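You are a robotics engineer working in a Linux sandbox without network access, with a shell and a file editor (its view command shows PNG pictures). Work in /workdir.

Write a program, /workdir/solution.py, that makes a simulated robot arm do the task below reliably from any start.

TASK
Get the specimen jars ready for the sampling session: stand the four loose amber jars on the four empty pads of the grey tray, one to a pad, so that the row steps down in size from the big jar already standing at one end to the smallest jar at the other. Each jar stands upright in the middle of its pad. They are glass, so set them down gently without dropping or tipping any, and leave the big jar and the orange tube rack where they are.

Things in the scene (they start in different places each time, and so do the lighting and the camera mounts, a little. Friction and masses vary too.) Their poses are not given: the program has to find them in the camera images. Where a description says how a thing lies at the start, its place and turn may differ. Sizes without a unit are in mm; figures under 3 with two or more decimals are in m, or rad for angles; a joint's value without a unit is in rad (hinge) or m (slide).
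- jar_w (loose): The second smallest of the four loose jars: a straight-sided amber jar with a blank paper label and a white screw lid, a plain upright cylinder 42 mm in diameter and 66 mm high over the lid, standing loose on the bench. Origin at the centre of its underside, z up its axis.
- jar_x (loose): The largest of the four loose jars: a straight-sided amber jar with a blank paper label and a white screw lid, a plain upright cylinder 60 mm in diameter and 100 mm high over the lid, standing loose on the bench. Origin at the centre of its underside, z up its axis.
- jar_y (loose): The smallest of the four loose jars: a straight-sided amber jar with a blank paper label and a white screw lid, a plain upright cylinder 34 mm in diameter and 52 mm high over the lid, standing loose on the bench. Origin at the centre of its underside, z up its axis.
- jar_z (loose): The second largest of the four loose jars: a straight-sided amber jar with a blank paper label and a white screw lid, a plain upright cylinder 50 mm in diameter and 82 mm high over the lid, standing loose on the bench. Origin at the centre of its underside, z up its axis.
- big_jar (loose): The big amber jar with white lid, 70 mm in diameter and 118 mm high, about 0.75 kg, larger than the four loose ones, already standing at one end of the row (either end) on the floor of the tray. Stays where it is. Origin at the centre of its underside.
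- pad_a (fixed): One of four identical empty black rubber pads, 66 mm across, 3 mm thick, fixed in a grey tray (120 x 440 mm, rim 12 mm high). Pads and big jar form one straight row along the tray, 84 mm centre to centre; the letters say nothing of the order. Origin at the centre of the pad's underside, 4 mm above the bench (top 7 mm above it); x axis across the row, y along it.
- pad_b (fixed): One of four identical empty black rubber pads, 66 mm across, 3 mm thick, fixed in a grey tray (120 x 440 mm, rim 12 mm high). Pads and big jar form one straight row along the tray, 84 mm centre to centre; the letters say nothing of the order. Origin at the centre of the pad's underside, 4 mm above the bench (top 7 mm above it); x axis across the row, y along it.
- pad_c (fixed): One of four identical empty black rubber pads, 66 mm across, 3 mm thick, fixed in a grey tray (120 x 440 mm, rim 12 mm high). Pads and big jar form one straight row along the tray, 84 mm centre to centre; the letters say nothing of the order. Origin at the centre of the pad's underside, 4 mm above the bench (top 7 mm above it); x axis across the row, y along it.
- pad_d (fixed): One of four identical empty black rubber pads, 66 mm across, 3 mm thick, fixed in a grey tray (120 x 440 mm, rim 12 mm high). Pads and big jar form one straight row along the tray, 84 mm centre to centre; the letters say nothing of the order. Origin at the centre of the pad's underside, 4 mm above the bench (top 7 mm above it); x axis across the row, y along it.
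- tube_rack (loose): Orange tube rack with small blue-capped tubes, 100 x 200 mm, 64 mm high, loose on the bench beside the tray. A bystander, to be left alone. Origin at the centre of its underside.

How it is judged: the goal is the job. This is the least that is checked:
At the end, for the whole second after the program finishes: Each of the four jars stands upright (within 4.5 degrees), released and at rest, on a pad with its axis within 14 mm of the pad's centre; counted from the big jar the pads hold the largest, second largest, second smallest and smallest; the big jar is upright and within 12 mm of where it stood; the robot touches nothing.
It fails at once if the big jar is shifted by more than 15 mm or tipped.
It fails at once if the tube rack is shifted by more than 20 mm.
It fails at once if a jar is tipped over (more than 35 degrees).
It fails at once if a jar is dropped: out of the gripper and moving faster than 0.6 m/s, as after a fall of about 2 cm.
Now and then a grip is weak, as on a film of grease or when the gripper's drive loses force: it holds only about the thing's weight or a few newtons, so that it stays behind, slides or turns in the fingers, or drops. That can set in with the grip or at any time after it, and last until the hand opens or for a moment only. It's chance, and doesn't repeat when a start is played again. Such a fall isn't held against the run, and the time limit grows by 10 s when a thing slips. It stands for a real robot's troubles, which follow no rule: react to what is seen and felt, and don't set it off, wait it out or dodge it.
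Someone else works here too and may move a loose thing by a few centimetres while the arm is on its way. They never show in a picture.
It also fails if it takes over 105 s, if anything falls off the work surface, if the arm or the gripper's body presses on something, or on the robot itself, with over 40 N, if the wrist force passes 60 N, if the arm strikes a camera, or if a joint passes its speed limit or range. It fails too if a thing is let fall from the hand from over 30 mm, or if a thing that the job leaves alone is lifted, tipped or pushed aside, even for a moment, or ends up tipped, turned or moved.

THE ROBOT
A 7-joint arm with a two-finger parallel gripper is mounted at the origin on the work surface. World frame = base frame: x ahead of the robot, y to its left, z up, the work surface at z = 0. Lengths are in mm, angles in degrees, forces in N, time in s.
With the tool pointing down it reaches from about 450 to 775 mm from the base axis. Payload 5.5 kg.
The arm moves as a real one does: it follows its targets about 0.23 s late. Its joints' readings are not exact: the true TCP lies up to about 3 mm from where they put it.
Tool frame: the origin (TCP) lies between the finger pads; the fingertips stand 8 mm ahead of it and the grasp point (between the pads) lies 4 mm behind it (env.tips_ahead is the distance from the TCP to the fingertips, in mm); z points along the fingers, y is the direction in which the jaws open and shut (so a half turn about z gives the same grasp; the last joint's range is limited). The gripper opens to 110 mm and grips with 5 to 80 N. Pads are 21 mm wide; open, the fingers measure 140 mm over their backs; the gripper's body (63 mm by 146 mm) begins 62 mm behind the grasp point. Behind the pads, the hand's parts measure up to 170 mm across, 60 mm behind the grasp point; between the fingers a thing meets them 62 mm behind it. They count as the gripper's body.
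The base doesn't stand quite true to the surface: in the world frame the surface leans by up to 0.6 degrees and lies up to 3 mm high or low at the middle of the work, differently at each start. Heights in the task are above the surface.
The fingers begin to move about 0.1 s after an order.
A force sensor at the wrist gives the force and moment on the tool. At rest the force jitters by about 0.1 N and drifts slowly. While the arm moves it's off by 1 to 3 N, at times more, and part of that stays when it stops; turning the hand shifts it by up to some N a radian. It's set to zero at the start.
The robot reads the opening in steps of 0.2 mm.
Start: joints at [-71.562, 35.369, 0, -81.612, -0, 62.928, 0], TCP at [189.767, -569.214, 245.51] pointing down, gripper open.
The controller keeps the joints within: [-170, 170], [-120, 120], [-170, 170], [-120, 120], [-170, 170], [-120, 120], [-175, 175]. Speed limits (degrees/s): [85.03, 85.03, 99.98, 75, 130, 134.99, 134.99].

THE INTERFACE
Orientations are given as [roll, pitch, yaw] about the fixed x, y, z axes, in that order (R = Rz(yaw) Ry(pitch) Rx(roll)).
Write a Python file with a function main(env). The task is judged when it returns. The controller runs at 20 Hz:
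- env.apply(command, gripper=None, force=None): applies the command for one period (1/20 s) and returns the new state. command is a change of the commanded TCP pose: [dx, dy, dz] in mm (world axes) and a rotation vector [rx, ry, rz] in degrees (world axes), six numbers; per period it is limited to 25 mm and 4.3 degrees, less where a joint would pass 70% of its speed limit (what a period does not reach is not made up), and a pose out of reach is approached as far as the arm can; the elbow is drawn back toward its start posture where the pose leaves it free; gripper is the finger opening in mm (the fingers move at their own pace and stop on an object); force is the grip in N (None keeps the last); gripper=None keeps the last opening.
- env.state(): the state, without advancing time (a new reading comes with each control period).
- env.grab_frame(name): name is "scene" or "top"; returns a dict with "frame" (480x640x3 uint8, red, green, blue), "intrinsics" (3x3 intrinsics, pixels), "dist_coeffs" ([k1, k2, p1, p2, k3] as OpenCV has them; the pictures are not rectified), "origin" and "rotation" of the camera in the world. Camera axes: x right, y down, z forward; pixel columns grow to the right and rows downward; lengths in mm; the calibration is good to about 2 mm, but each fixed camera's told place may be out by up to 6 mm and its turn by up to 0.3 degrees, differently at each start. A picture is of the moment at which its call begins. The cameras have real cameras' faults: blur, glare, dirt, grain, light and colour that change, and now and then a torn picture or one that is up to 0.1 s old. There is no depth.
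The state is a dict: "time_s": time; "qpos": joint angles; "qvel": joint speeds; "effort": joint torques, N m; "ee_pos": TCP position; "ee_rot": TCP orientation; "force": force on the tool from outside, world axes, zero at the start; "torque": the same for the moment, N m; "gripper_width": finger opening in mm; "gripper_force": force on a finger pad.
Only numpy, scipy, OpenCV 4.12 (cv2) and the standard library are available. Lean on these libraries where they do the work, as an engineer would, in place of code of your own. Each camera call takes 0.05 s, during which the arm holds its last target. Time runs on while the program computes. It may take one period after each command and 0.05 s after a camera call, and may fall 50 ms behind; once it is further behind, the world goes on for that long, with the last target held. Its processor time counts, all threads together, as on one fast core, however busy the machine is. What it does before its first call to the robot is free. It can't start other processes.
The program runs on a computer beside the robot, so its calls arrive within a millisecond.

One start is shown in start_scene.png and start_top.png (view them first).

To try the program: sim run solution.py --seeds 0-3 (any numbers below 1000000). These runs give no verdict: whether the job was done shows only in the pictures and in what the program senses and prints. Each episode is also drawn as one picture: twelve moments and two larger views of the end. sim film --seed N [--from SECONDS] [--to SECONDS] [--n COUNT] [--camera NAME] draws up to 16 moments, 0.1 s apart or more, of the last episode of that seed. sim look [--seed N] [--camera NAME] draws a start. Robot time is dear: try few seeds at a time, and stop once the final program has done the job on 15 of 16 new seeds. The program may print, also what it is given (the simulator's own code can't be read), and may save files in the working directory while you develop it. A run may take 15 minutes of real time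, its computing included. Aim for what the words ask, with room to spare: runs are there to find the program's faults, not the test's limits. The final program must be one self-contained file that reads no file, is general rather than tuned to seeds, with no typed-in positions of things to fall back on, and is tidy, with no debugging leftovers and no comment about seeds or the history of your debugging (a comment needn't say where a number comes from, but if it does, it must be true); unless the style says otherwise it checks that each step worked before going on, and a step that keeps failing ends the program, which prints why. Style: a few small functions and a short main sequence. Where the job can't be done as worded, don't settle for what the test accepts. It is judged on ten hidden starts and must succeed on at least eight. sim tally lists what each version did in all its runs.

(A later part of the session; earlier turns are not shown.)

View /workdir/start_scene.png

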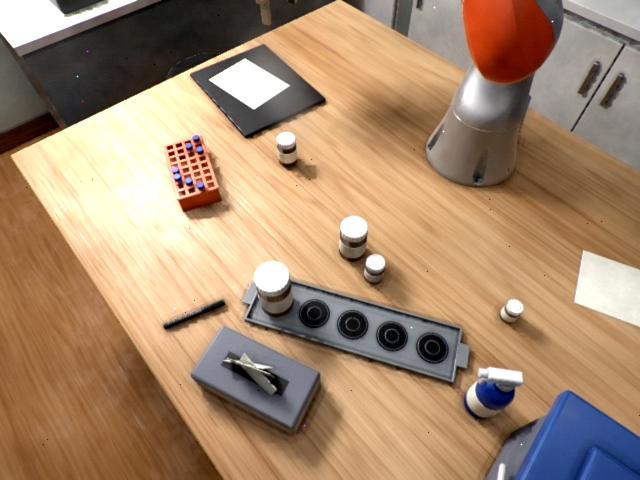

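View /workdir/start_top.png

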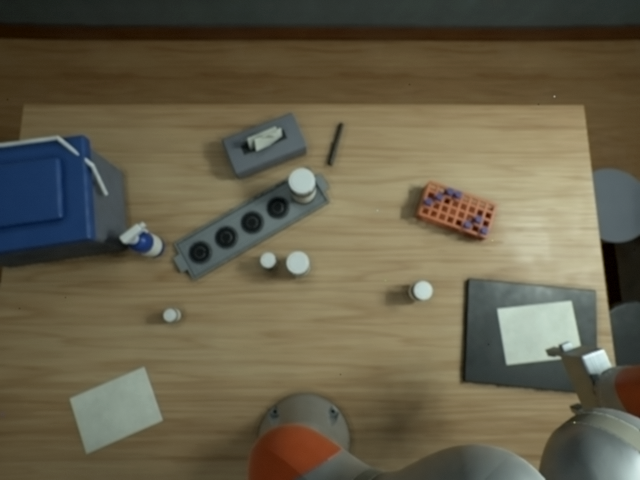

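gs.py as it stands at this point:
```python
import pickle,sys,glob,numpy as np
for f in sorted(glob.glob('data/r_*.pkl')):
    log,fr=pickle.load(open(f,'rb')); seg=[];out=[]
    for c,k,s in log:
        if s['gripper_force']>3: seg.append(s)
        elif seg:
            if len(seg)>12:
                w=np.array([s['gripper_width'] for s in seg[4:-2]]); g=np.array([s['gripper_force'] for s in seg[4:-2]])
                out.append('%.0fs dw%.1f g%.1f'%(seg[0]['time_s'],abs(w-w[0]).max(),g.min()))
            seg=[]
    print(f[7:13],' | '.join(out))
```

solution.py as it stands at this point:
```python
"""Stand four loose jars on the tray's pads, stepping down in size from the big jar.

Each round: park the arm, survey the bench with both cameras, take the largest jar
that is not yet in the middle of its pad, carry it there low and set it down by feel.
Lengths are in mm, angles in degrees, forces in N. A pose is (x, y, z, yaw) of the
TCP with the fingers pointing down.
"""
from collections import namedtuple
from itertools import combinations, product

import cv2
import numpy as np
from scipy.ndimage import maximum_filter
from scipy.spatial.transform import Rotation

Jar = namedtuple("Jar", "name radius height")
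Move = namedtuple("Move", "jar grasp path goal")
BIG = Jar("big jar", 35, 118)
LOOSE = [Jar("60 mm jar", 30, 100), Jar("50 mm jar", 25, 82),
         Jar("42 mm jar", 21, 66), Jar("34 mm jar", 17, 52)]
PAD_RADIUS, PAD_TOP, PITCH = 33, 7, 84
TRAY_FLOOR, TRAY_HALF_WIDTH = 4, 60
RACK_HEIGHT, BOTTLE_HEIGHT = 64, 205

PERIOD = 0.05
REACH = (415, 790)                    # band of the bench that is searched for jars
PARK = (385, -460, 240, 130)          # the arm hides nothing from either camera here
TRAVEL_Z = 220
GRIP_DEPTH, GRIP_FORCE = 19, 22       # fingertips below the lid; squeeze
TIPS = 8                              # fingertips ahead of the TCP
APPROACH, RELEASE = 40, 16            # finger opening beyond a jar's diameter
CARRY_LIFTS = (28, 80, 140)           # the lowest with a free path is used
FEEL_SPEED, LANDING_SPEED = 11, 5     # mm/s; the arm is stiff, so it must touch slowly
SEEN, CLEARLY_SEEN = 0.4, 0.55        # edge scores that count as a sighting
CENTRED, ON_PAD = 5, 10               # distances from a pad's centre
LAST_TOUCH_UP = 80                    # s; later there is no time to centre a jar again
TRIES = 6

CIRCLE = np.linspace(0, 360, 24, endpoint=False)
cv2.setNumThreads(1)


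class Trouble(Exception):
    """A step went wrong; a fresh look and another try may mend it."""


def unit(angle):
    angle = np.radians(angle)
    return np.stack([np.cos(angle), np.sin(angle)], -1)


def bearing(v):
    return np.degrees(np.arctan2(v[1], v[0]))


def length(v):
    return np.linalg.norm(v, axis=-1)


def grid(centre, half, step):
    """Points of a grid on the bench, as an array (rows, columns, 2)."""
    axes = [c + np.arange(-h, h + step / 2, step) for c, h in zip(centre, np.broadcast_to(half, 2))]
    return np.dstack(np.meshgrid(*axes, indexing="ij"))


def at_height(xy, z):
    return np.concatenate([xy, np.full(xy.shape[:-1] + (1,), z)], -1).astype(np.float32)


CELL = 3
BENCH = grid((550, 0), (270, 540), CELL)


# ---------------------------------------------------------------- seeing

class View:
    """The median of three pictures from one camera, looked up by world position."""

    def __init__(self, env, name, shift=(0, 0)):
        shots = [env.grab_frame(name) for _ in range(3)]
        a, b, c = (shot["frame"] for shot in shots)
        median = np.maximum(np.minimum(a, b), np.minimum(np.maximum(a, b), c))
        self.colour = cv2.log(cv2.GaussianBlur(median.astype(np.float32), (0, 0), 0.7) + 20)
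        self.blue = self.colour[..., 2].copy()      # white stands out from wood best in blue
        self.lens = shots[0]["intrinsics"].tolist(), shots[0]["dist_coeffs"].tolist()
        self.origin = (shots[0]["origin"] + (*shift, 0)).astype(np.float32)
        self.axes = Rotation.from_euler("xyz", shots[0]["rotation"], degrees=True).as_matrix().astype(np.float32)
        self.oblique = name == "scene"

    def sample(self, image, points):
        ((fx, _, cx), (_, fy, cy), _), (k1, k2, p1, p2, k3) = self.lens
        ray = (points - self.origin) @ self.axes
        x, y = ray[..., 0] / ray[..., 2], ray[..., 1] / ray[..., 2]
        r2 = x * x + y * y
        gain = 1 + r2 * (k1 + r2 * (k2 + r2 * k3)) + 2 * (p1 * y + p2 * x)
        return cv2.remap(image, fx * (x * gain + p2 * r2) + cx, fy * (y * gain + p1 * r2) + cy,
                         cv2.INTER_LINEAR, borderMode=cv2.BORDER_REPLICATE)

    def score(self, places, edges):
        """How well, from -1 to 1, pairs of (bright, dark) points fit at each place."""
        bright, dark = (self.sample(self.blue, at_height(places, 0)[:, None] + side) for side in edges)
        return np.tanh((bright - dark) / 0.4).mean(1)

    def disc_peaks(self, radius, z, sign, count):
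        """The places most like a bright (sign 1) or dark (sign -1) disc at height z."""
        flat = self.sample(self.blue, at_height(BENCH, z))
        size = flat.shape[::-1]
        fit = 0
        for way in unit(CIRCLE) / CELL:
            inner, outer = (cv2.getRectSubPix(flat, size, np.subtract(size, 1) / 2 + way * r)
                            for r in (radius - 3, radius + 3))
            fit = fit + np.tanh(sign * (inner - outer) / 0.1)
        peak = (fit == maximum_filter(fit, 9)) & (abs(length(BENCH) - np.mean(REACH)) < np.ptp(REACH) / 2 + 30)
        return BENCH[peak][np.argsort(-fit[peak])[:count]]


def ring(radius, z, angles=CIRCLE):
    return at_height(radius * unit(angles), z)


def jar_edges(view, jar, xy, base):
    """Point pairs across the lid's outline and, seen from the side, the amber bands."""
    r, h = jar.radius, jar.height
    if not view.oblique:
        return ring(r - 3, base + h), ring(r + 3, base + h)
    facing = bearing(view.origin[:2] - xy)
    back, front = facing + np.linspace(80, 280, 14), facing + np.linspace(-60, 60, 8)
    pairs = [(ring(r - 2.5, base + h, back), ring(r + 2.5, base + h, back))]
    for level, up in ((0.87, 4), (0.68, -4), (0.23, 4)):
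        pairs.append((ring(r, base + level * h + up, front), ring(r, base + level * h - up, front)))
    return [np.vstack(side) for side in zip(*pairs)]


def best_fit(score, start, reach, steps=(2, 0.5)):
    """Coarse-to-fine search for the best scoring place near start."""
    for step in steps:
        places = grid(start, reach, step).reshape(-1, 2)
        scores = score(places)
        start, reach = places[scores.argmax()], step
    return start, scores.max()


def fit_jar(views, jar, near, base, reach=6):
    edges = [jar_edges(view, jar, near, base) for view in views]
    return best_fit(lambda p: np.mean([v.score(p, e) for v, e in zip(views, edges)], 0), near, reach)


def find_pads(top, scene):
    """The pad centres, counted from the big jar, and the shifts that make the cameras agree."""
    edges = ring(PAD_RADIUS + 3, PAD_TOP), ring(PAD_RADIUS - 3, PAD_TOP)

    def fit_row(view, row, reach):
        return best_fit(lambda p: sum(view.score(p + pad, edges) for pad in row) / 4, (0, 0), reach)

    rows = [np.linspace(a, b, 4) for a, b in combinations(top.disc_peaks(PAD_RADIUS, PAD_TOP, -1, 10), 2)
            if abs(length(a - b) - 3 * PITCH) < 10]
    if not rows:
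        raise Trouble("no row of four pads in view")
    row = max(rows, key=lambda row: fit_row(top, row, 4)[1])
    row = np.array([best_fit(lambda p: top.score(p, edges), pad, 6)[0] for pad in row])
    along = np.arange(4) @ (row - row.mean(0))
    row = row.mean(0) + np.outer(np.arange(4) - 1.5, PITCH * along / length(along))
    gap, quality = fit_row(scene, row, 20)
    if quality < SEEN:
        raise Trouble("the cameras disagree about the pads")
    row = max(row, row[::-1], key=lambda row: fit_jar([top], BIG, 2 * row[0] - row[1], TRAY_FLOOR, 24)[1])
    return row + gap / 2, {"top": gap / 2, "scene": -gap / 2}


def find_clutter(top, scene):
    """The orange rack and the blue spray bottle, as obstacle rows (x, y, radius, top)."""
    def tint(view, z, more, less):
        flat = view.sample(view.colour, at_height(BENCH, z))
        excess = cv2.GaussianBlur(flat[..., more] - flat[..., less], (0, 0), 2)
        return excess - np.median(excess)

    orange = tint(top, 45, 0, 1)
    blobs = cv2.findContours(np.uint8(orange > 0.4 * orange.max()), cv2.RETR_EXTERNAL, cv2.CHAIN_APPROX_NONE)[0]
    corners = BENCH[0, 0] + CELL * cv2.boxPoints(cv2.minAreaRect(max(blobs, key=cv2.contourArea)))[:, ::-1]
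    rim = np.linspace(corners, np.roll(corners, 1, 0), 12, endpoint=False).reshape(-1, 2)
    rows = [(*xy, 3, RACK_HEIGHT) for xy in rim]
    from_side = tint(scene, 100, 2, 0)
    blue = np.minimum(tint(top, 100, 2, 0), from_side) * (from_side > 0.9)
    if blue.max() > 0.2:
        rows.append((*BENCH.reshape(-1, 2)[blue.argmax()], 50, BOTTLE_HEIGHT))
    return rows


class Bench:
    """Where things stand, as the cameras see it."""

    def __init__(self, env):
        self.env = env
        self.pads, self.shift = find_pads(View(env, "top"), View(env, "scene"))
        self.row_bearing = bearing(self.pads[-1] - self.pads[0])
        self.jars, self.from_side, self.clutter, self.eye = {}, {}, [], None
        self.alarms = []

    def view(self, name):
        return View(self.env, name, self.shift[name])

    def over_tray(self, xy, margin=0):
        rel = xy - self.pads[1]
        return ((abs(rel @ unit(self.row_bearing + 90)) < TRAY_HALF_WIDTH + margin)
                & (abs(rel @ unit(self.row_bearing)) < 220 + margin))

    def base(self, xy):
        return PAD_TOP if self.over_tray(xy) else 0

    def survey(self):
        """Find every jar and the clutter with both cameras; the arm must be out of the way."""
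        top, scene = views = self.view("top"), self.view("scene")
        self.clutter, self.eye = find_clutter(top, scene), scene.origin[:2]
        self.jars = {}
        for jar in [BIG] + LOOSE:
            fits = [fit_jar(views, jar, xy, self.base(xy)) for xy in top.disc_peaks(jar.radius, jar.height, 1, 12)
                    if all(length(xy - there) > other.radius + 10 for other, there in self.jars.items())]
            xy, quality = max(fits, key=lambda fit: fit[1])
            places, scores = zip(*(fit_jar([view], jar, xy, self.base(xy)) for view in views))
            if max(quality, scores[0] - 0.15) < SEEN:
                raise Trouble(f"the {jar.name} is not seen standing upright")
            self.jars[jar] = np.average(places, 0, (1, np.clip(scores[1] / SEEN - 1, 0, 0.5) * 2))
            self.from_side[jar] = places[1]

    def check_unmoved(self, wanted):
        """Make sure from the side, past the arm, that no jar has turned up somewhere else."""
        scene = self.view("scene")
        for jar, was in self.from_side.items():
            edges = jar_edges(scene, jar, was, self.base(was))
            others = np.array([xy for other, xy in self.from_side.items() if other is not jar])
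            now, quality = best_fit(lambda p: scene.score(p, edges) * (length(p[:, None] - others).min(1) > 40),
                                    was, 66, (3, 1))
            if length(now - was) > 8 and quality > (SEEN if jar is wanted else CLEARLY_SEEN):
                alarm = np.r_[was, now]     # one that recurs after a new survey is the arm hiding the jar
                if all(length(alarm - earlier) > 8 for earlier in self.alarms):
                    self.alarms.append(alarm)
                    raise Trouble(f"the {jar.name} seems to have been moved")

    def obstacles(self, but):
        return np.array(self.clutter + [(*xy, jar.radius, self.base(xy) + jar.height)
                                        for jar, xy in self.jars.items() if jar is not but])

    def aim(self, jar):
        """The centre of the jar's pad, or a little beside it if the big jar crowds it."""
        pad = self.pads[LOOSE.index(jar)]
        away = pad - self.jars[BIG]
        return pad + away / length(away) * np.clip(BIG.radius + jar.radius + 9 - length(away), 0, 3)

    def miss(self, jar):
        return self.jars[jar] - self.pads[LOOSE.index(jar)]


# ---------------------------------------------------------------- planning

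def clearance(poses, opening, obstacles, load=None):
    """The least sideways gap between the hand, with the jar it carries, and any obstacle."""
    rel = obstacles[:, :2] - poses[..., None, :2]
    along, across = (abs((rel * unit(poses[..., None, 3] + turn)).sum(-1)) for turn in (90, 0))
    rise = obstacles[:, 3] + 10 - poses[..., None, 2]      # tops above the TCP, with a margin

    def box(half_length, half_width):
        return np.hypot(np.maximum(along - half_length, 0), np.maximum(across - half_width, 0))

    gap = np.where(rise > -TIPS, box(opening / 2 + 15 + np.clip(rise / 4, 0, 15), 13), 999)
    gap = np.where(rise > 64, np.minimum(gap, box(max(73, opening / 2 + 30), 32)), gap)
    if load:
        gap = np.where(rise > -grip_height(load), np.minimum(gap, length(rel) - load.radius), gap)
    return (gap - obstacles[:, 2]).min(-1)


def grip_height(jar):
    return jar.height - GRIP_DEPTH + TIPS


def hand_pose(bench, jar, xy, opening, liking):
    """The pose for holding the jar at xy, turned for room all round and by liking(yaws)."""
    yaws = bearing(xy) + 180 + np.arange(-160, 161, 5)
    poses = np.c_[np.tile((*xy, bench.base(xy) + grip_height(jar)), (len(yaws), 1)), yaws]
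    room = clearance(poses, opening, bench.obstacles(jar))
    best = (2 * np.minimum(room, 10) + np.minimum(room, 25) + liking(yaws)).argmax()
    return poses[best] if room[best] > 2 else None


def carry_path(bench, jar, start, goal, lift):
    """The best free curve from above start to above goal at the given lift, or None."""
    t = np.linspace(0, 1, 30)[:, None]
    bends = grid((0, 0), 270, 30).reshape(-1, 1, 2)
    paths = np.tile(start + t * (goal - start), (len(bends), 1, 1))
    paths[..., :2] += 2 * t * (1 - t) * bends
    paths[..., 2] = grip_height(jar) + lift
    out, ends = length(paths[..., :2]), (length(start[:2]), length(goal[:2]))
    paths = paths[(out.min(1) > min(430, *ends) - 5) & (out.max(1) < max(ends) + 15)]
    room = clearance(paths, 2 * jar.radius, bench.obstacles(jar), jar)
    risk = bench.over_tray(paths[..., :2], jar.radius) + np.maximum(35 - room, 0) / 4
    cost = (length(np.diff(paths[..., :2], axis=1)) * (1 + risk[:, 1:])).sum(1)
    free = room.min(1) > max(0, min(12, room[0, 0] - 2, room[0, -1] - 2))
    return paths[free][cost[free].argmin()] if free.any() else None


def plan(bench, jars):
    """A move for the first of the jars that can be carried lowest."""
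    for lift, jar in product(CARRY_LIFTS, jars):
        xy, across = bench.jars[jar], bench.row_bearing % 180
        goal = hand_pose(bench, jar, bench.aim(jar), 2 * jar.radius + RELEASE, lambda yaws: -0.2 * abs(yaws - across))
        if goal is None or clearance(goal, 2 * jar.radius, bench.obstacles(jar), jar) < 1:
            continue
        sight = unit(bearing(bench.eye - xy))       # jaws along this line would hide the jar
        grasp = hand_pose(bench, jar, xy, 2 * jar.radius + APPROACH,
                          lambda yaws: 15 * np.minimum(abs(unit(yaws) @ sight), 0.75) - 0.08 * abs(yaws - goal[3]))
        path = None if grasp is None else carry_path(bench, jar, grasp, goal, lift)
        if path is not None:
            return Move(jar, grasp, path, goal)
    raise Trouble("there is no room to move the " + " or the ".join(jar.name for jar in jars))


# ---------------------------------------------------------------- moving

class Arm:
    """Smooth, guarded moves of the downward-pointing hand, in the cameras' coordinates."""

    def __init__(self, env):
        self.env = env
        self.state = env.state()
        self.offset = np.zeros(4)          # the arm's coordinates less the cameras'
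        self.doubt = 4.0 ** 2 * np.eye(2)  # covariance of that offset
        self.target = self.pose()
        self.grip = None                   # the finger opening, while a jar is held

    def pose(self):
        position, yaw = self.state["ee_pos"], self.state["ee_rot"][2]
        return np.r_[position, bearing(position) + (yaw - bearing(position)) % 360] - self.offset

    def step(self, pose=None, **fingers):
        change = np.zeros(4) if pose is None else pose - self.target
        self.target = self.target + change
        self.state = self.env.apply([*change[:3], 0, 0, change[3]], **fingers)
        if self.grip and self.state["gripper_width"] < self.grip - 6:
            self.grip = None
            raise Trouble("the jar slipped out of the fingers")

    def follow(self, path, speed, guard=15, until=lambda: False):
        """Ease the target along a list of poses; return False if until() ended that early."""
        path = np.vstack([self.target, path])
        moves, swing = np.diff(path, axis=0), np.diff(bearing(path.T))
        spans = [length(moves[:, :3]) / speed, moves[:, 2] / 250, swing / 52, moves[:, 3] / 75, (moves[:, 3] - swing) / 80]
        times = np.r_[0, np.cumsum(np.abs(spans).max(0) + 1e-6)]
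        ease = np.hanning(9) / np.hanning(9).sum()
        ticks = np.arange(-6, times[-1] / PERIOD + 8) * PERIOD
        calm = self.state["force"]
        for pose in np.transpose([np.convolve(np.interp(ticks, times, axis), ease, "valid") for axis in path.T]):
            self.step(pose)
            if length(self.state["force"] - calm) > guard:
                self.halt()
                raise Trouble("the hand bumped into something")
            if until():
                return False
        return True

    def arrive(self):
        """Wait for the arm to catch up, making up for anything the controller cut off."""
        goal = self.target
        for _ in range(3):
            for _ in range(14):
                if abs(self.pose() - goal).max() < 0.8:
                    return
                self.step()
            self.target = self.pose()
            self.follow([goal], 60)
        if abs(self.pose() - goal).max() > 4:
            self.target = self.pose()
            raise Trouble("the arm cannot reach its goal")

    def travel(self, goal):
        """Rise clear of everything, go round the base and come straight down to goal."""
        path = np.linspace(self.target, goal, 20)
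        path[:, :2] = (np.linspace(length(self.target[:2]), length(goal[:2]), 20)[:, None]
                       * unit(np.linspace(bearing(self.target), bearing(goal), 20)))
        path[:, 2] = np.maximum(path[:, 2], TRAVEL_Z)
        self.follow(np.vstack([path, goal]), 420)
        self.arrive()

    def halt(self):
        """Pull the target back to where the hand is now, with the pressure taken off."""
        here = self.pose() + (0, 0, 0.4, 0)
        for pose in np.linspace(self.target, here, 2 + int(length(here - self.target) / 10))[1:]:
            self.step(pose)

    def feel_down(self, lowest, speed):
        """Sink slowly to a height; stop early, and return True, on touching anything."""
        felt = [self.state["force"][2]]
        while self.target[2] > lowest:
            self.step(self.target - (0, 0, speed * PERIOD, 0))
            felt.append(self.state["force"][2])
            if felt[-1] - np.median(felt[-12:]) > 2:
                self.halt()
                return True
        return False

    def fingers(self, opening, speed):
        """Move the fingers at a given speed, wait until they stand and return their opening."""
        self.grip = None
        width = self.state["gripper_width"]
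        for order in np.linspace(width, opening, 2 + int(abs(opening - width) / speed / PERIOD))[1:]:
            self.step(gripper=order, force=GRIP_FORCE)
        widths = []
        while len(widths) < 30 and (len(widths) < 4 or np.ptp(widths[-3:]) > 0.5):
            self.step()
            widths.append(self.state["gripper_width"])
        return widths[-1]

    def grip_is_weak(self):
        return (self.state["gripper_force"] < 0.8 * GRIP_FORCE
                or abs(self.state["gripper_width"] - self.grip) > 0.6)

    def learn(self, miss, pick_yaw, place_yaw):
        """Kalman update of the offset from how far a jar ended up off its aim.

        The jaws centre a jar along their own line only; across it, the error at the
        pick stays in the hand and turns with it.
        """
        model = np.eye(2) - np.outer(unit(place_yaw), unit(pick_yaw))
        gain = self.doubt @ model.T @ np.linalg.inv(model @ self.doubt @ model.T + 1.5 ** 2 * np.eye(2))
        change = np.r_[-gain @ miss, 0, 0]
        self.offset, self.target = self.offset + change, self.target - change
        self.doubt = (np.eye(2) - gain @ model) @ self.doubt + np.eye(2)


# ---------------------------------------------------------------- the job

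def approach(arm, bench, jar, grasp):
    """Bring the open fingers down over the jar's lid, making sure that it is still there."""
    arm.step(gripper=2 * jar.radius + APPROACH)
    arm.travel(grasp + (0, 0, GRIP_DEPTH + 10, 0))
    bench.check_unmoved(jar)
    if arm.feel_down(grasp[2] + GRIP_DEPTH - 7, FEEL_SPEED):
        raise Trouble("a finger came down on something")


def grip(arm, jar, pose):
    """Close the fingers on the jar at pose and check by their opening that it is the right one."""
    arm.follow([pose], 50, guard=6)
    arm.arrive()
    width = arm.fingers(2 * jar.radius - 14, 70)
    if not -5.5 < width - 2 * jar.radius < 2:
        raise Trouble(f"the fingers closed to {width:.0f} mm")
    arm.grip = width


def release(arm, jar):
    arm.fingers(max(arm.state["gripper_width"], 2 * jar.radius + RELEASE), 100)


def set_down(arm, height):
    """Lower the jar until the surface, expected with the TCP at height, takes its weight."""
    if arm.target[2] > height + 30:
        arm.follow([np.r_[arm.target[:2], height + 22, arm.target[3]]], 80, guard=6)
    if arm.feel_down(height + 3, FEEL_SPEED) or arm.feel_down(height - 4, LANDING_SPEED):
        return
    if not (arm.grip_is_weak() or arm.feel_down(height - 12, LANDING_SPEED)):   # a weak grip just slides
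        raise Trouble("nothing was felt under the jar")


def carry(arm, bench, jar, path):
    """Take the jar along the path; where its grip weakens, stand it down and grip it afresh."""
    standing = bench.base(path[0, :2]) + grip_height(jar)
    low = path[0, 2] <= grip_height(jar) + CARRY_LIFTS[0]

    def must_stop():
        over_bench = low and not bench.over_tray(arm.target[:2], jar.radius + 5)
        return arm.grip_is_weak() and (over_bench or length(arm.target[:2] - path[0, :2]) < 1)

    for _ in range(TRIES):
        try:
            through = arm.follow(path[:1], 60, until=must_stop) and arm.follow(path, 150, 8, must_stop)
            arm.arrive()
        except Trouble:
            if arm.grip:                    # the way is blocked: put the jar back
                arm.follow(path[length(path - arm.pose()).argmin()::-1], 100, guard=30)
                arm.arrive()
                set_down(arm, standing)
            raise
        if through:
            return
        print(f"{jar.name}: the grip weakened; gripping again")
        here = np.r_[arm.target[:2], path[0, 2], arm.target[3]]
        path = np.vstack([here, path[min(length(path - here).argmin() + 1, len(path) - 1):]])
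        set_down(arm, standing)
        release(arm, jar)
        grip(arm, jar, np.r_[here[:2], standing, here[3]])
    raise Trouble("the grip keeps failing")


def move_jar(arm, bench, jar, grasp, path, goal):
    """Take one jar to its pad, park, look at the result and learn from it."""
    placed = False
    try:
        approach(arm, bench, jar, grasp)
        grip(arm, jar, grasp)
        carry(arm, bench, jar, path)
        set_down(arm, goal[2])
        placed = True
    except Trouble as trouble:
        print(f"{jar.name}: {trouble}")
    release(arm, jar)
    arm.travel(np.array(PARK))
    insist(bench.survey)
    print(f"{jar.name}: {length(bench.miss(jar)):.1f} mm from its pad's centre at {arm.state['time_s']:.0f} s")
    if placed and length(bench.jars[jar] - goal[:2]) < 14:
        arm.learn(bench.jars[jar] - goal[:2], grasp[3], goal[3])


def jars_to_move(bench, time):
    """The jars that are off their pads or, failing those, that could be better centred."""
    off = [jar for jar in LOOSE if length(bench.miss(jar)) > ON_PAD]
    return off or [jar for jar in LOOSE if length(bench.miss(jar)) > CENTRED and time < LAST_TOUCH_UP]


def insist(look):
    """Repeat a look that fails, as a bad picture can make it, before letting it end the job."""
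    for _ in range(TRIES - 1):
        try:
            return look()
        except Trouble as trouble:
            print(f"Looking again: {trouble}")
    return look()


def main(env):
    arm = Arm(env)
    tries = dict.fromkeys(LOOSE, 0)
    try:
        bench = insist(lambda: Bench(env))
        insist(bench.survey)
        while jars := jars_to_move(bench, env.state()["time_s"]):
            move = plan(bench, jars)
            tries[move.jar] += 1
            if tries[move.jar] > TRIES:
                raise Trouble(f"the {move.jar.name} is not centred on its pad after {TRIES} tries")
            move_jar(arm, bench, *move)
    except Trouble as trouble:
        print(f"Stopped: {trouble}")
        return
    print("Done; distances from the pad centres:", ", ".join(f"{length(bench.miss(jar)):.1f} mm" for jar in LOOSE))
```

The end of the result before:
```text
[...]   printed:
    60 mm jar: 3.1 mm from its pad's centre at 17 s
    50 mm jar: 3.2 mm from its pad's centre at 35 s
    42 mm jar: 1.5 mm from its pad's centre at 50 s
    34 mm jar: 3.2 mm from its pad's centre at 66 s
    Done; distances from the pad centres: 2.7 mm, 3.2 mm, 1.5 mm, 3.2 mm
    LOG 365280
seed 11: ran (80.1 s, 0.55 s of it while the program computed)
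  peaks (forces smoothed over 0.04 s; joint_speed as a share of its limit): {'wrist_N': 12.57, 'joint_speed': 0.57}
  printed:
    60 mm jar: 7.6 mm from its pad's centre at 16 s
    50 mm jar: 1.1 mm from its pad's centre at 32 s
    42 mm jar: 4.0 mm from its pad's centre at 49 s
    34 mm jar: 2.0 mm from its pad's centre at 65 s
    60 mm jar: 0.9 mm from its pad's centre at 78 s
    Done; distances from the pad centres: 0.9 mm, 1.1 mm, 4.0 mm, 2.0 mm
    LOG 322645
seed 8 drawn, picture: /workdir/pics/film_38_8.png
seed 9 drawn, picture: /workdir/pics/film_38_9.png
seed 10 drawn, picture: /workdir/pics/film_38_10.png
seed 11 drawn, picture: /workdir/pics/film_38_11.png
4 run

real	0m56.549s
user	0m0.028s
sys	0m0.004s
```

```bash
cd /workdir; python3 - <<'E'
s=open('solution.py').read()
def rep(a,b):
    global s
    assert s.count(a)==1,a
    s=s.replace(a,b)
rep('''    standing = bench.base(path[0, :2]) + grip_height(jar)
''','')
rep("                set_down(arm, standing)\n","                set_down(arm, bench.base(path[0, :2]) + grip_height(jar))\n")
rep('''        set_down(arm, standing)
''','''        standing = bench.base(here[:2]) + grip_height(jar)
        set_down(arm, standing)
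''')
rep("jar.radius + 5)","jar.radius + 8)")
open('solution.py','w').write(s)
E
cat > off3.py <<'E'
import pickle,glob,numpy as np, solution as S
for f in sorted(glob.glob('data/r_*.pkl')):
    log,fr=pickle.load(open(f,'rb'))
    class E:
        i=-1
        def grab_frame(s,n): s.i+=1; assert fr[s.i][0]==n; return fr[s.i][2]
    e=E(); b=S.Bench(e); o=''; qs=[]
    for i in range(6,len(fr),3):
        if fr[i][0]=='top':
            e.i=i-1; b.survey(); c=np.array(b.clutter); r=c[c[:,3]==64]
            e.i=i-1; vs=b.view('top'),b.view('scene'); qs.append(min(S.fit_jar(vs,j,xy,b.base(xy))[1] for j,xy in b.jars.items()))
            o+=' (%d,%d|%s)'%(r[:,0].min(),r[:,1].max(),c[-1,:2].astype(int) if len(c)>len(r) else '-')
    print(f[7:13],'%.2f'%min(qs),o)
E
python3 off3.py; cat solution.py
```

```text
311638 0.71  (559,-290|[544 441]) (557,-288|[544 441]) (560,-290|[544 441]) (560,-290|[544 441]) (560,-289|[544 441]) (560,-290|[544 441])
322645 0.52  (531,-327|[478 420]) (530,-322|[475 417]) (527,-325|[475 417]) (529,-323|[475 417]) (530,-324|[475 417]) (527,-325|[478 420])
328389 0.53  (526,-294|[592 372]) (526,-293|[592 372]) (526,-293|[592 372]) (526,-293|[592 372]) (526,-293|[592 372]) (526,-293|[592 372]) (527,-293|[592 372])
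329660 0.67  (527,-361|[529 381]) (527,-361|[532 381]) (528,-360|[532 381]) (528,-361|[529 381]) (527,-361|[529 381]) (527,-361|[532 381]) (527,-360|[529 381])
330160 0.66  (553,-292|[490 441]) (553,-292|[490 441]) (553,-292|[490 441]) (553,-292|[490 441]) (553,-292|[490 441])
330497 0.65  (550,-307|[469 435]) (550,-306|[469 435]) (550,-306|[469 435]) (550,-306|[469 435]) (550,-306|[469 435]) (550,-306|[469 435]) (550,-306|[469 435])
332969 0.72  (536,-305|[565 417]) (535,-304|[565 417]) (535,-305|[565 417]) (535,-304|[565 417]) (535,-305|[565 417]) (535,-305|[565 417])
338034 0.55  (491,-301|[520 447]) (492,-302|[520 447]) (492,-302|[520 447]) (492,-302|[520 447]) (492,-302|[520 447])
338703 0.60  (586,-309|[541 405]) (585,-309|[541 405]) (585,-309|[541 405]) (587,-311|[541 405]) (585,-309|[541 405]) (585,-309|[541 405])
356395 0.50  (553,-338|[538 417]) (553,-338|[541 420]) (552,-338|[541 420]) (553,-338|[541 420]) (552,-338|[541 420]) (552,-338|[541 420])
365280 0.70  (544,-346|[535 366]) (544,-346|[535 366]) (544,-346|[535 366]) (544,-346|[535 366]) (544,-346|[535 366])
365869 0.60  (530,-349|[541 381]) (530,-352|[541 381]) (530,-350|[541 381]) (530,-350|[541 381]) (529,-349|[541 381]) (527,-350|[541 381])
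"""Stand four loose jars on the tray's pads, stepping down in size from the big jar.

Each round: park the arm, survey the bench with both cameras, take the largest jar
that is not yet in the middle of its pad, carry it there low and set it down by feel.
Lengths are in mm, angles in degrees, forces in N. A pose is (x, y, z, yaw) of the
TCP with the fingers pointing down.
"""
from collections import namedtuple
from itertools import combinations, product

import cv2
import numpy as np
from scipy.ndimage import maximum_filter
from scipy.spatial.transform import Rotation

Jar = namedtuple("Jar", "name radius height")
Move = namedtuple("Move", "jar grasp path goal")
BIG = Jar("big jar", 35, 118)
LOOSE = [Jar("60 mm jar", 30, 100), Jar("50 mm jar", 25, 82),
         Jar("42 mm jar", 21, 66), Jar("34 mm jar", 17, 52)]
PAD_RADIUS, PAD_TOP, PITCH = 33, 7, 84
TRAY_FLOOR, TRAY_HALF_WIDTH = 4, 60
RACK_HEIGHT, BOTTLE_HEIGHT = 64, 205

PERIOD = 0.05
REACH = (415, 790)                    # band of the bench that is searched for jars
PARK = (385, -460, 240, 130)          # the arm hides nothing from either camera here
TRAVEL_Z = 220
GRIP_DEPTH, GRIP_FORCE = 19, 22       # fingertips below the lid; squeeze
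TIPS = 8                              # fingertips ahead of the TCP
APPROACH, RELEASE = 40, 16            # finger opening beyond a jar's diameter
CARRY_LIFTS = (28, 80, 140)           # the lowest with a free path is used
FEEL_SPEED, LANDING_SPEED = 11, 5     # mm/s; the arm is stiff, so it must touch slowly
SEEN, CLEARLY_SEEN = 0.4, 0.55        # edge scores that count as a sighting
CENTRED, ON_PAD = 5, 10               # distances from a pad's centre
LAST_TOUCH_UP = 80                    # s; later there is no time to centre a jar again
TRIES = 6

CIRCLE = np.linspace(0, 360, 24, endpoint=False)
cv2.setNumThreads(1)


class Trouble(Exception):
    """A step went wrong; a fresh look and another try may mend it."""


def unit(angle):
    angle = np.radians(angle)
    return np.stack([np.cos(angle), np.sin(angle)], -1)


def bearing(v):
    return np.degrees(np.arctan2(v[1], v[0]))


def length(v):
    return np.linalg.norm(v, axis=-1)


def grid(centre, half, step):
    """Points of a grid on the bench, as an array (rows, columns, 2)."""
    axes = [c + np.arange(-h, h + step / 2, step) for c, h in zip(centre, np.broadcast_to(half, 2))]
    return np.dstack(np.meshgrid(*axes, indexing="ij"))


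def at_height(xy, z):
    return np.concatenate([xy, np.full(xy.shape[:-1] + (1,), z)], -1).astype(np.float32)


CELL = 3
BENCH = grid((550, 0), (270, 540), CELL)


# ---------------------------------------------------------------- seeing

class View:
    """The median of three pictures from one camera, looked up by world position."""

    def __init__(self, env, name, shift=(0, 0)):
        shots = [env.grab_frame(name) for _ in range(3)]
        a, b, c = (shot["frame"] for shot in shots)
        median = np.maximum(np.minimum(a, b), np.minimum(np.maximum(a, b), c))
        self.colour = cv2.log(cv2.GaussianBlur(median.astype(np.float32), (0, 0), 0.7) + 20)
        self.blue = self.colour[..., 2].copy()      # white stands out from wood best in blue
        self.lens = shots[0]["intrinsics"].tolist(), shots[0]["dist_coeffs"].tolist()
        self.origin = (shots[0]["origin"] + (*shift, 0)).astype(np.float32)
        self.axes = Rotation.from_euler("xyz", shots[0]["rotation"], degrees=True).as_matrix().astype(np.float32)
        self.oblique = name == "scene"

    def sample(self, image, points):
        ((fx, _, cx), (_, fy, cy), _), (k1, k2, p1, p2, k3) = self.lens
        ray = (points - self.origin) @ self.axes
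        x, y = ray[..., 0] / ray[..., 2], ray[..., 1] / ray[..., 2]
        r2 = x * x + y * y
        gain = 1 + r2 * (k1 + r2 * (k2 + r2 * k3)) + 2 * (p1 * y + p2 * x)
        return cv2.remap(image, fx * (x * gain + p2 * r2) + cx, fy * (y * gain + p1 * r2) + cy,
                         cv2.INTER_LINEAR, borderMode=cv2.BORDER_REPLICATE)

    def score(self, places, edges):
        """How well, from -1 to 1, pairs of (bright, dark) points fit at each place."""
        bright, dark = (self.sample(self.blue, at_height(places, 0)[:, None] + side) for side in edges)
        return np.tanh((bright - dark) / 0.4).mean(1)

    def disc_peaks(self, radius, z, sign, count):
        """The places most like a bright (sign 1) or dark (sign -1) disc at height z."""
        flat = self.sample(self.blue, at_height(BENCH, z))
        size = flat.shape[::-1]
        fit = 0
        for way in unit(CIRCLE) / CELL:
            inner, outer = (cv2.getRectSubPix(flat, size, np.subtract(size, 1) / 2 + way * r)
                            for r in (radius - 3, radius + 3))
            fit = fit + np.tanh(sign * (inner - outer) / 0.1)
        peak = (fit == maximum_filter(fit, 9)) & (abs(length(BENCH) - np.mean(REACH)) < np.ptp(REACH) / 2 + 30)
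        return BENCH[peak][np.argsort(-fit[peak])[:count]]


def ring(radius, z, angles=CIRCLE):
    return at_height(radius * unit(angles), z)


def jar_edges(view, jar, xy, base):
    """Point pairs across the lid's outline and, seen from the side, the amber bands."""
    r, h = jar.radius, jar.height
    if not view.oblique:
        return ring(r - 3, base + h), ring(r + 3, base + h)
    facing = bearing(view.origin[:2] - xy)
    back, front = facing + np.linspace(80, 280, 14), facing + np.linspace(-60, 60, 8)
    pairs = [(ring(r - 2.5, base + h, back), ring(r + 2.5, base + h, back))]
    for level, up in ((0.87, 4), (0.68, -4), (0.23, 4)):
        pairs.append((ring(r, base + level * h + up, front), ring(r, base + level * h - up, front)))
    return [np.vstack(side) for side in zip(*pairs)]


def best_fit(score, start, reach, steps=(2, 0.5)):
    """Coarse-to-fine search for the best scoring place near start."""
    for step in steps:
        places = grid(start, reach, step).reshape(-1, 2)
        scores = score(places)
        start, reach = places[scores.argmax()], step
    return start, scores.max()


def fit_jar(views, jar, near, base, reach=6):
    edges = [jar_edges(view, jar, near, base) for view in views]
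    return best_fit(lambda p: np.mean([v.score(p, e) for v, e in zip(views, edges)], 0), near, reach)


def find_pads(top, scene):
    """The pad centres, counted from the big jar, and the shifts that make the cameras agree."""
    edges = ring(PAD_RADIUS + 3, PAD_TOP), ring(PAD_RADIUS - 3, PAD_TOP)

    def fit_row(view, row, reach):
        return best_fit(lambda p: sum(view.score(p + pad, edges) for pad in row) / 4, (0, 0), reach)

    rows = [np.linspace(a, b, 4) for a, b in combinations(top.disc_peaks(PAD_RADIUS, PAD_TOP, -1, 10), 2)
            if abs(length(a - b) - 3 * PITCH) < 10]
    if not rows:
        raise Trouble("no row of four pads in view")
    row = max(rows, key=lambda row: fit_row(top, row, 4)[1])
    row = np.array([best_fit(lambda p: top.score(p, edges), pad, 6)[0] for pad in row])
    along = np.arange(4) @ (row - row.mean(0))
    row = row.mean(0) + np.outer(np.arange(4) - 1.5, PITCH * along / length(along))
    gap, quality = fit_row(scene, row, 20)
    if quality < SEEN:
        raise Trouble("the cameras disagree about the pads")
    row = max(row, row[::-1], key=lambda row: fit_jar([top], BIG, 2 * row[0] - row[1], TRAY_FLOOR, 24)[1])
    return row + gap / 2, {"top": gap / 2, "scene": -gap / 2}


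def find_clutter(top, scene):
    """The orange rack and the blue spray bottle, as obstacle rows (x, y, radius, top)."""
    def tint(view, z, more, less):
        flat = view.sample(view.colour, at_height(BENCH, z))
        excess = cv2.GaussianBlur(flat[..., more] - flat[..., less], (0, 0), 2)
        return excess - np.median(excess)

    orange = tint(top, 45, 0, 1)
    blobs = cv2.findContours(np.uint8(orange > 0.4 * orange.max()), cv2.RETR_EXTERNAL, cv2.CHAIN_APPROX_NONE)[0]
    corners = BENCH[0, 0] + CELL * cv2.boxPoints(cv2.minAreaRect(max(blobs, key=cv2.contourArea)))[:, ::-1]
    rim = np.linspace(corners, np.roll(corners, 1, 0), 12, endpoint=False).reshape(-1, 2)
    rows = [(*xy, 3, RACK_HEIGHT) for xy in rim]
    from_side = tint(scene, 100, 2, 0)
    blue = np.minimum(tint(top, 100, 2, 0), from_side) * (from_side > 0.9)
    if blue.max() > 0.2:
        rows.append((*BENCH.reshape(-1, 2)[blue.argmax()], 50, BOTTLE_HEIGHT))
    return rows


class Bench:
    """Where things stand, as the cameras see it."""

    def __init__(self, env):
        self.env = env
        self.pads, self.shift = find_pads(View(env, "top"), View(env, "scene"))
        self.row_bearing = bearing(self.pads[-1] - self.pads[0])
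        self.jars, self.from_side, self.clutter, self.eye = {}, {}, [], None
        self.alarms = []

    def view(self, name):
        return View(self.env, name, self.shift[name])

    def over_tray(self, xy, margin=0):
        rel = xy - self.pads[1]
        return ((abs(rel @ unit(self.row_bearing + 90)) < TRAY_HALF_WIDTH + margin)
                & (abs(rel @ unit(self.row_bearing)) < 220 + margin))

    def base(self, xy):
        return PAD_TOP if self.over_tray(xy) else 0

    def survey(self):
        """Find every jar and the clutter with both cameras; the arm must be out of the way."""
        top, scene = views = self.view("top"), self.view("scene")
        self.clutter, self.eye = find_clutter(top, scene), scene.origin[:2]
        self.jars = {}
        for jar in [BIG] + LOOSE:
            fits = [fit_jar(views, jar, xy, self.base(xy)) for xy in top.disc_peaks(jar.radius, jar.height, 1, 12)
                    if all(length(xy - there) > other.radius + 10 for other, there in self.jars.items())]
            xy, quality = max(fits, key=lambda fit: fit[1])
            places, scores = zip(*(fit_jar([view], jar, xy, self.base(xy)) for view in views))
            if max(quality, scores[0] - 0.15) < SEEN:
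                raise Trouble(f"the {jar.name} is not seen standing upright")
            self.jars[jar] = np.average(places, 0, (1, np.clip(scores[1] / SEEN - 1, 0, 0.5) * 2))
            self.from_side[jar] = places[1]

    def check_unmoved(self, wanted):
        """Make sure from the side, past the arm, that no jar has turned up somewhere else."""
        scene = self.view("scene")
        for jar, was in self.from_side.items():
            edges = jar_edges(scene, jar, was, self.base(was))
            others = np.array([xy for other, xy in self.from_side.items() if other is not jar])
            now, quality = best_fit(lambda p: scene.score(p, edges) * (length(p[:, None] - others).min(1) > 40),
                                    was, 66, (3, 1))
            if length(now - was) > 8 and quality > (SEEN if jar is wanted else CLEARLY_SEEN):
                alarm = np.r_[was, now]     # one that recurs after a new survey is the arm hiding the jar
                if all(length(alarm - earlier) > 8 for earlier in self.alarms):
                    self.alarms.append(alarm)
                    raise Trouble(f"the {jar.name} seems to have been moved")

    def obstacles(self, but):
        return np.array(self.clutter + [(*xy, jar.radius, self.base(xy) + jar.height)
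                                        for jar, xy in self.jars.items() if jar is not but])

    def aim(self, jar):
        """The centre of the jar's pad, or a little beside it if the big jar crowds it."""
        pad = self.pads[LOOSE.index(jar)]
        away = pad - self.jars[BIG]
        return pad + away / length(away) * np.clip(BIG.radius + jar.radius + 9 - length(away), 0, 3)

    def miss(self, jar):
        return self.jars[jar] - self.pads[LOOSE.index(jar)]


# ---------------------------------------------------------------- planning

def clearance(poses, opening, obstacles, load=None):
    """The least sideways gap between the hand, with the jar it carries, and any obstacle."""
    rel = obstacles[:, :2] - poses[..., None, :2]
    along, across = (abs((rel * unit(poses[..., None, 3] + turn)).sum(-1)) for turn in (90, 0))
    rise = obstacles[:, 3] + 10 - poses[..., None, 2]      # tops above the TCP, with a margin

    def box(half_length, half_width):
        return np.hypot(np.maximum(along - half_length, 0), np.maximum(across - half_width, 0))

    gap = np.where(rise > -TIPS, box(opening / 2 + 15 + np.clip(rise / 4, 0, 15), 13), 999)
    gap = np.where(rise > 64, np.minimum(gap, box(max(73, opening / 2 + 30), 32)), gap)
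    if load:
        gap = np.where(rise > -grip_height(load), np.minimum(gap, length(rel) - load.radius), gap)
    return (gap - obstacles[:, 2]).min(-1)


def grip_height(jar):
    return jar.height - GRIP_DEPTH + TIPS


def hand_pose(bench, jar, xy, opening, liking):
    """The pose for holding the jar at xy, turned for room all round and by liking(yaws)."""
    yaws = bearing(xy) + 180 + np.arange(-160, 161, 5)
    poses = np.c_[np.tile((*xy, bench.base(xy) + grip_height(jar)), (len(yaws), 1)), yaws]
    room = clearance(poses, opening, bench.obstacles(jar))
    best = (2 * np.minimum(room, 10) + np.minimum(room, 25) + liking(yaws)).argmax()
    return poses[best] if room[best] > 2 else None


def carry_path(bench, jar, start, goal, lift):
    """The best free curve from above start to above goal at the given lift, or None."""
    t = np.linspace(0, 1, 30)[:, None]
    bends = grid((0, 0), 270, 30).reshape(-1, 1, 2)
    paths = np.tile(start + t * (goal - start), (len(bends), 1, 1))
    paths[..., :2] += 2 * t * (1 - t) * bends
    paths[..., 2] = grip_height(jar) + lift
    out, ends = length(paths[..., :2]), (length(start[:2]), length(goal[:2]))
    paths = paths[(out.min(1) > min(430, *ends) - 5) & (out.max(1) < max(ends) + 15)]
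    room = clearance(paths, 2 * jar.radius, bench.obstacles(jar), jar)
    risk = bench.over_tray(paths[..., :2], jar.radius) + np.maximum(35 - room, 0) / 4
    cost = (length(np.diff(paths[..., :2], axis=1)) * (1 + risk[:, 1:])).sum(1)
    free = room.min(1) > max(0, min(12, room[0, 0] - 2, room[0, -1] - 2))
    return paths[free][cost[free].argmin()] if free.any() else None


def plan(bench, jars):
    """A move for the first of the jars that can be carried lowest."""
    for lift, jar in product(CARRY_LIFTS, jars):
        xy, across = bench.jars[jar], bench.row_bearing % 180
        goal = hand_pose(bench, jar, bench.aim(jar), 2 * jar.radius + RELEASE, lambda yaws: -0.2 * abs(yaws - across))
        if goal is None or clearance(goal, 2 * jar.radius, bench.obstacles(jar), jar) < 1:
            continue
        sight = unit(bearing(bench.eye - xy))       # jaws along this line would hide the jar
        grasp = hand_pose(bench, jar, xy, 2 * jar.radius + APPROACH,
                          lambda yaws: 15 * np.minimum(abs(unit(yaws) @ sight), 0.75) - 0.08 * abs(yaws - goal[3]))
        path = None if grasp is None else carry_path(bench, jar, grasp, goal, lift)
        if path is not None:
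            return Move(jar, grasp, path, goal)
    raise Trouble("there is no room to move the " + " or the ".join(jar.name for jar in jars))


# ---------------------------------------------------------------- moving

class Arm:
    """Smooth, guarded moves of the downward-pointing hand, in the cameras' coordinates."""

    def __init__(self, env):
        self.env = env
        self.state = env.state()
        self.offset = np.zeros(4)          # the arm's coordinates less the cameras'
        self.doubt = 4.0 ** 2 * np.eye(2)  # covariance of that offset
        self.target = self.pose()
        self.grip = None                   # the finger opening, while a jar is held

    def pose(self):
        position, yaw = self.state["ee_pos"], self.state["ee_rot"][2]
        return np.r_[position, bearing(position) + (yaw - bearing(position)) % 360] - self.offset

    def step(self, pose=None, **fingers):
        change = np.zeros(4) if pose is None else pose - self.target
        self.target = self.target + change
        self.state = self.env.apply([*change[:3], 0, 0, change[3]], **fingers)
        if self.grip and self.state["gripper_width"] < self.grip - 6:
            self.grip = None
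            raise Trouble("the jar slipped out of the fingers")

    def follow(self, path, speed, guard=15, until=lambda: False):
        """Ease the target along a list of poses; return False if until() ended that early."""
        path = np.vstack([self.target, path])
        moves, swing = np.diff(path, axis=0), np.diff(bearing(path.T))
        spans = [length(moves[:, :3]) / speed, moves[:, 2] / 250, swing / 52, moves[:, 3] / 75, (moves[:, 3] - swing) / 80]
        times = np.r_[0, np.cumsum(np.abs(spans).max(0) + 1e-6)]
        ease = np.hanning(9) / np.hanning(9).sum()
        ticks = np.arange(-6, times[-1] / PERIOD + 8) * PERIOD
        calm = self.state["force"]
        for pose in np.transpose([np.convolve(np.interp(ticks, times, axis), ease, "valid") for axis in path.T]):
            self.step(pose)
            if length(self.state["force"] - calm) > guard:
                self.halt()
                raise Trouble("the hand bumped into something")
            if until():
                return False
        return True

    def arrive(self):
        """Wait for the arm to catch up, making up for anything the controller cut off."""
        goal = self.target
        for _ in range(3):
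            for _ in range(14):
                if abs(self.pose() - goal).max() < 0.8:
                    return
                self.step()
            self.target = self.pose()
            self.follow([goal], 60)
        if abs(self.pose() - goal).max() > 4:
            self.target = self.pose()
            raise Trouble("the arm cannot reach its goal")

    def travel(self, goal):
        """Rise clear of everything, go round the base and come straight down to goal."""
        path = np.linspace(self.target, goal, 20)
        path[:, :2] = (np.linspace(length(self.target[:2]), length(goal[:2]), 20)[:, None]
                       * unit(np.linspace(bearing(self.target), bearing(goal), 20)))
        path[:, 2] = np.maximum(path[:, 2], TRAVEL_Z)
        self.follow(np.vstack([path, goal]), 420)
        self.arrive()

    def halt(self):
        """Pull the target back to where the hand is now, with the pressure taken off."""
        here = self.pose() + (0, 0, 0.4, 0)
        for pose in np.linspace(self.target, here, 2 + int(length(here - self.target) / 10))[1:]:
            self.step(pose)

    def feel_down(self, lowest, speed):
        """Sink slowly to a height; stop early, and return True, on touching anything."""
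        felt = [self.state["force"][2]]
        while self.target[2] > lowest:
            self.step(self.target - (0, 0, speed * PERIOD, 0))
            felt.append(self.state["force"][2])
            if felt[-1] - np.median(felt[-12:]) > 2:
                self.halt()
                return True
        return False

    def fingers(self, opening, speed):
        """Move the fingers at a given speed, wait until they stand and return their opening."""
        self.grip = None
        width = self.state["gripper_width"]
        for order in np.linspace(width, opening, 2 + int(abs(opening - width) / speed / PERIOD))[1:]:
            self.step(gripper=order, force=GRIP_FORCE)
        widths = []
        while len(widths) < 30 and (len(widths) < 4 or np.ptp(widths[-3:]) > 0.5):
            self.step()
            widths.append(self.state["gripper_width"])
        return widths[-1]

    def grip_is_weak(self):
        return (self.state["gripper_force"] < 0.8 * GRIP_FORCE
                or abs(self.state["gripper_width"] - self.grip) > 0.6)

    def learn(self, miss, pick_yaw, place_yaw):
        """Kalman update of the offset from how far a jar ended up off its aim.

        The jaws centre a jar along their own line only; across it, the error at the
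        pick stays in the hand and turns with it.
        """
        model = np.eye(2) - np.outer(unit(place_yaw), unit(pick_yaw))
        gain = self.doubt @ model.T @ np.linalg.inv(model @ self.doubt @ model.T + 1.5 ** 2 * np.eye(2))
        change = np.r_[-gain @ miss, 0, 0]
        self.offset, self.target = self.offset + change, self.target - change
        self.doubt = (np.eye(2) - gain @ model) @ self.doubt + np.eye(2)


# ---------------------------------------------------------------- the job

def approach(arm, bench, jar, grasp):
    """Bring the open fingers down over the jar's lid, making sure that it is still there."""
    arm.step(gripper=2 * jar.radius + APPROACH)
    arm.travel(grasp + (0, 0, GRIP_DEPTH + 10, 0))
    bench.check_unmoved(jar)
    if arm.feel_down(grasp[2] + GRIP_DEPTH - 7, FEEL_SPEED):
        raise Trouble("a finger came down on something")


def grip(arm, jar, pose):
    """Close the fingers on the jar at pose and check by their opening that it is the right one."""
    arm.follow([pose], 50, guard=6)
    arm.arrive()
    width = arm.fingers(2 * jar.radius - 14, 70)
    if not -5.5 < width - 2 * jar.radius < 2:
        raise Trouble(f"the fingers closed to {width:.0f} mm")
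    arm.grip = width


def release(arm, jar):
    arm.fingers(max(arm.state["gripper_width"], 2 * jar.radius + RELEASE), 100)


def set_down(arm, height):
    """Lower the jar until the surface, expected with the TCP at height, takes its weight."""
    if arm.target[2] > height + 30:
        arm.follow([np.r_[arm.target[:2], height + 22, arm.target[3]]], 80, guard=6)
    if arm.feel_down(height + 3, FEEL_SPEED) or arm.feel_down(height - 4, LANDING_SPEED):
        return
    if not (arm.grip_is_weak() or arm.feel_down(height - 12, LANDING_SPEED)):   # a weak grip just slides
        raise Trouble("nothing was felt under the jar")


def carry(arm, bench, jar, path):
    """Take the jar along the path; where its grip weakens, stand it down and grip it afresh."""
    low = path[0, 2] <= grip_height(jar) + CARRY_LIFTS[0]

    def must_stop():
        over_bench = low and not bench.over_tray(arm.target[:2], jar.radius + 8)
        return arm.grip_is_weak() and (over_bench or length(arm.target[:2] - path[0, :2]) < 1)

    for _ in range(TRIES):
        try:
            through = arm.follow(path[:1], 60, until=must_stop) and arm.follow(path, 150, 8, must_stop)
            arm.arrive()
        except Trouble:
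            if arm.grip:                    # the way is blocked: put the jar back
                arm.follow(path[length(path - arm.pose()).argmin()::-1], 100, guard=30)
                arm.arrive()
                set_down(arm, bench.base(path[0, :2]) + grip_height(jar))
            raise
        if through:
            return
        print(f"{jar.name}: the grip weakened; gripping again")
        here = np.r_[arm.target[:2], path[0, 2], arm.target[3]]
        path = np.vstack([here, path[min(length(path - here).argmin() + 1, len(path) - 1):]])
        standing = bench.base(here[:2]) + grip_height(jar)
        set_down(arm, standing)
        release(arm, jar)
        grip(arm, jar, np.r_[here[:2], standing, here[3]])
    raise Trouble("the grip keeps failing")


def move_jar(arm, bench, jar, grasp, path, goal):
    """Take one jar to its pad, park, look at the result and learn from it."""
    placed = False
    try:
        approach(arm, bench, jar, grasp)
        grip(arm, jar, grasp)
        carry(arm, bench, jar, path)
        set_down(arm, goal[2])
        placed = True
    except Trouble as trouble:
        print(f"{jar.name}: {trouble}")
    release(arm, jar)
    arm.travel(np.array(PARK))
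    insist(bench.survey)
    print(f"{jar.name}: {length(bench.miss(jar)):.1f} mm from its pad's centre at {arm.state['time_s']:.0f} s")
    if placed and length(bench.jars[jar] - goal[:2]) < 14:
        arm.learn(bench.jars[jar] - goal[:2], grasp[3], goal[3])


def jars_to_move(bench, time):
    """The jars that are off their pads or, failing those, that could be better centred."""
    off = [jar for jar in LOOSE if length(bench.miss(jar)) > ON_PAD]
    return off or [jar for jar in LOOSE if length(bench.miss(jar)) > CENTRED and time < LAST_TOUCH_UP]


def insist(look):
    """Repeat a look that fails, as a bad picture can make it, before letting it end the job."""
    for _ in range(TRIES - 1):
        try:
            return look()
        except Trouble as trouble:
            print(f"Looking again: {trouble}")
    return look()


def main(env):
    arm = Arm(env)
    tries = dict.fromkeys(LOOSE, 0)
    try:
        bench = insist(lambda: Bench(env))
        insist(bench.survey)
        while jars := jars_to_move(bench, env.state()["time_s"]):
            move = plan(bench, jars)
            tries[move.jar] += 1
            if tries[move.jar] > TRIES:
                raise Trouble(f"the {move.jar.name} is not centred on its pad after {TRIES} tries")
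            move_jar(arm, bench, *move)
    except Trouble as trouble:
        print(f"Stopped: {trouble}")
        return
    print("Done; distances from the pad centres:", ", ".join(f"{length(bench.miss(jar)):.1f} mm" for jar in LOOSE))
```

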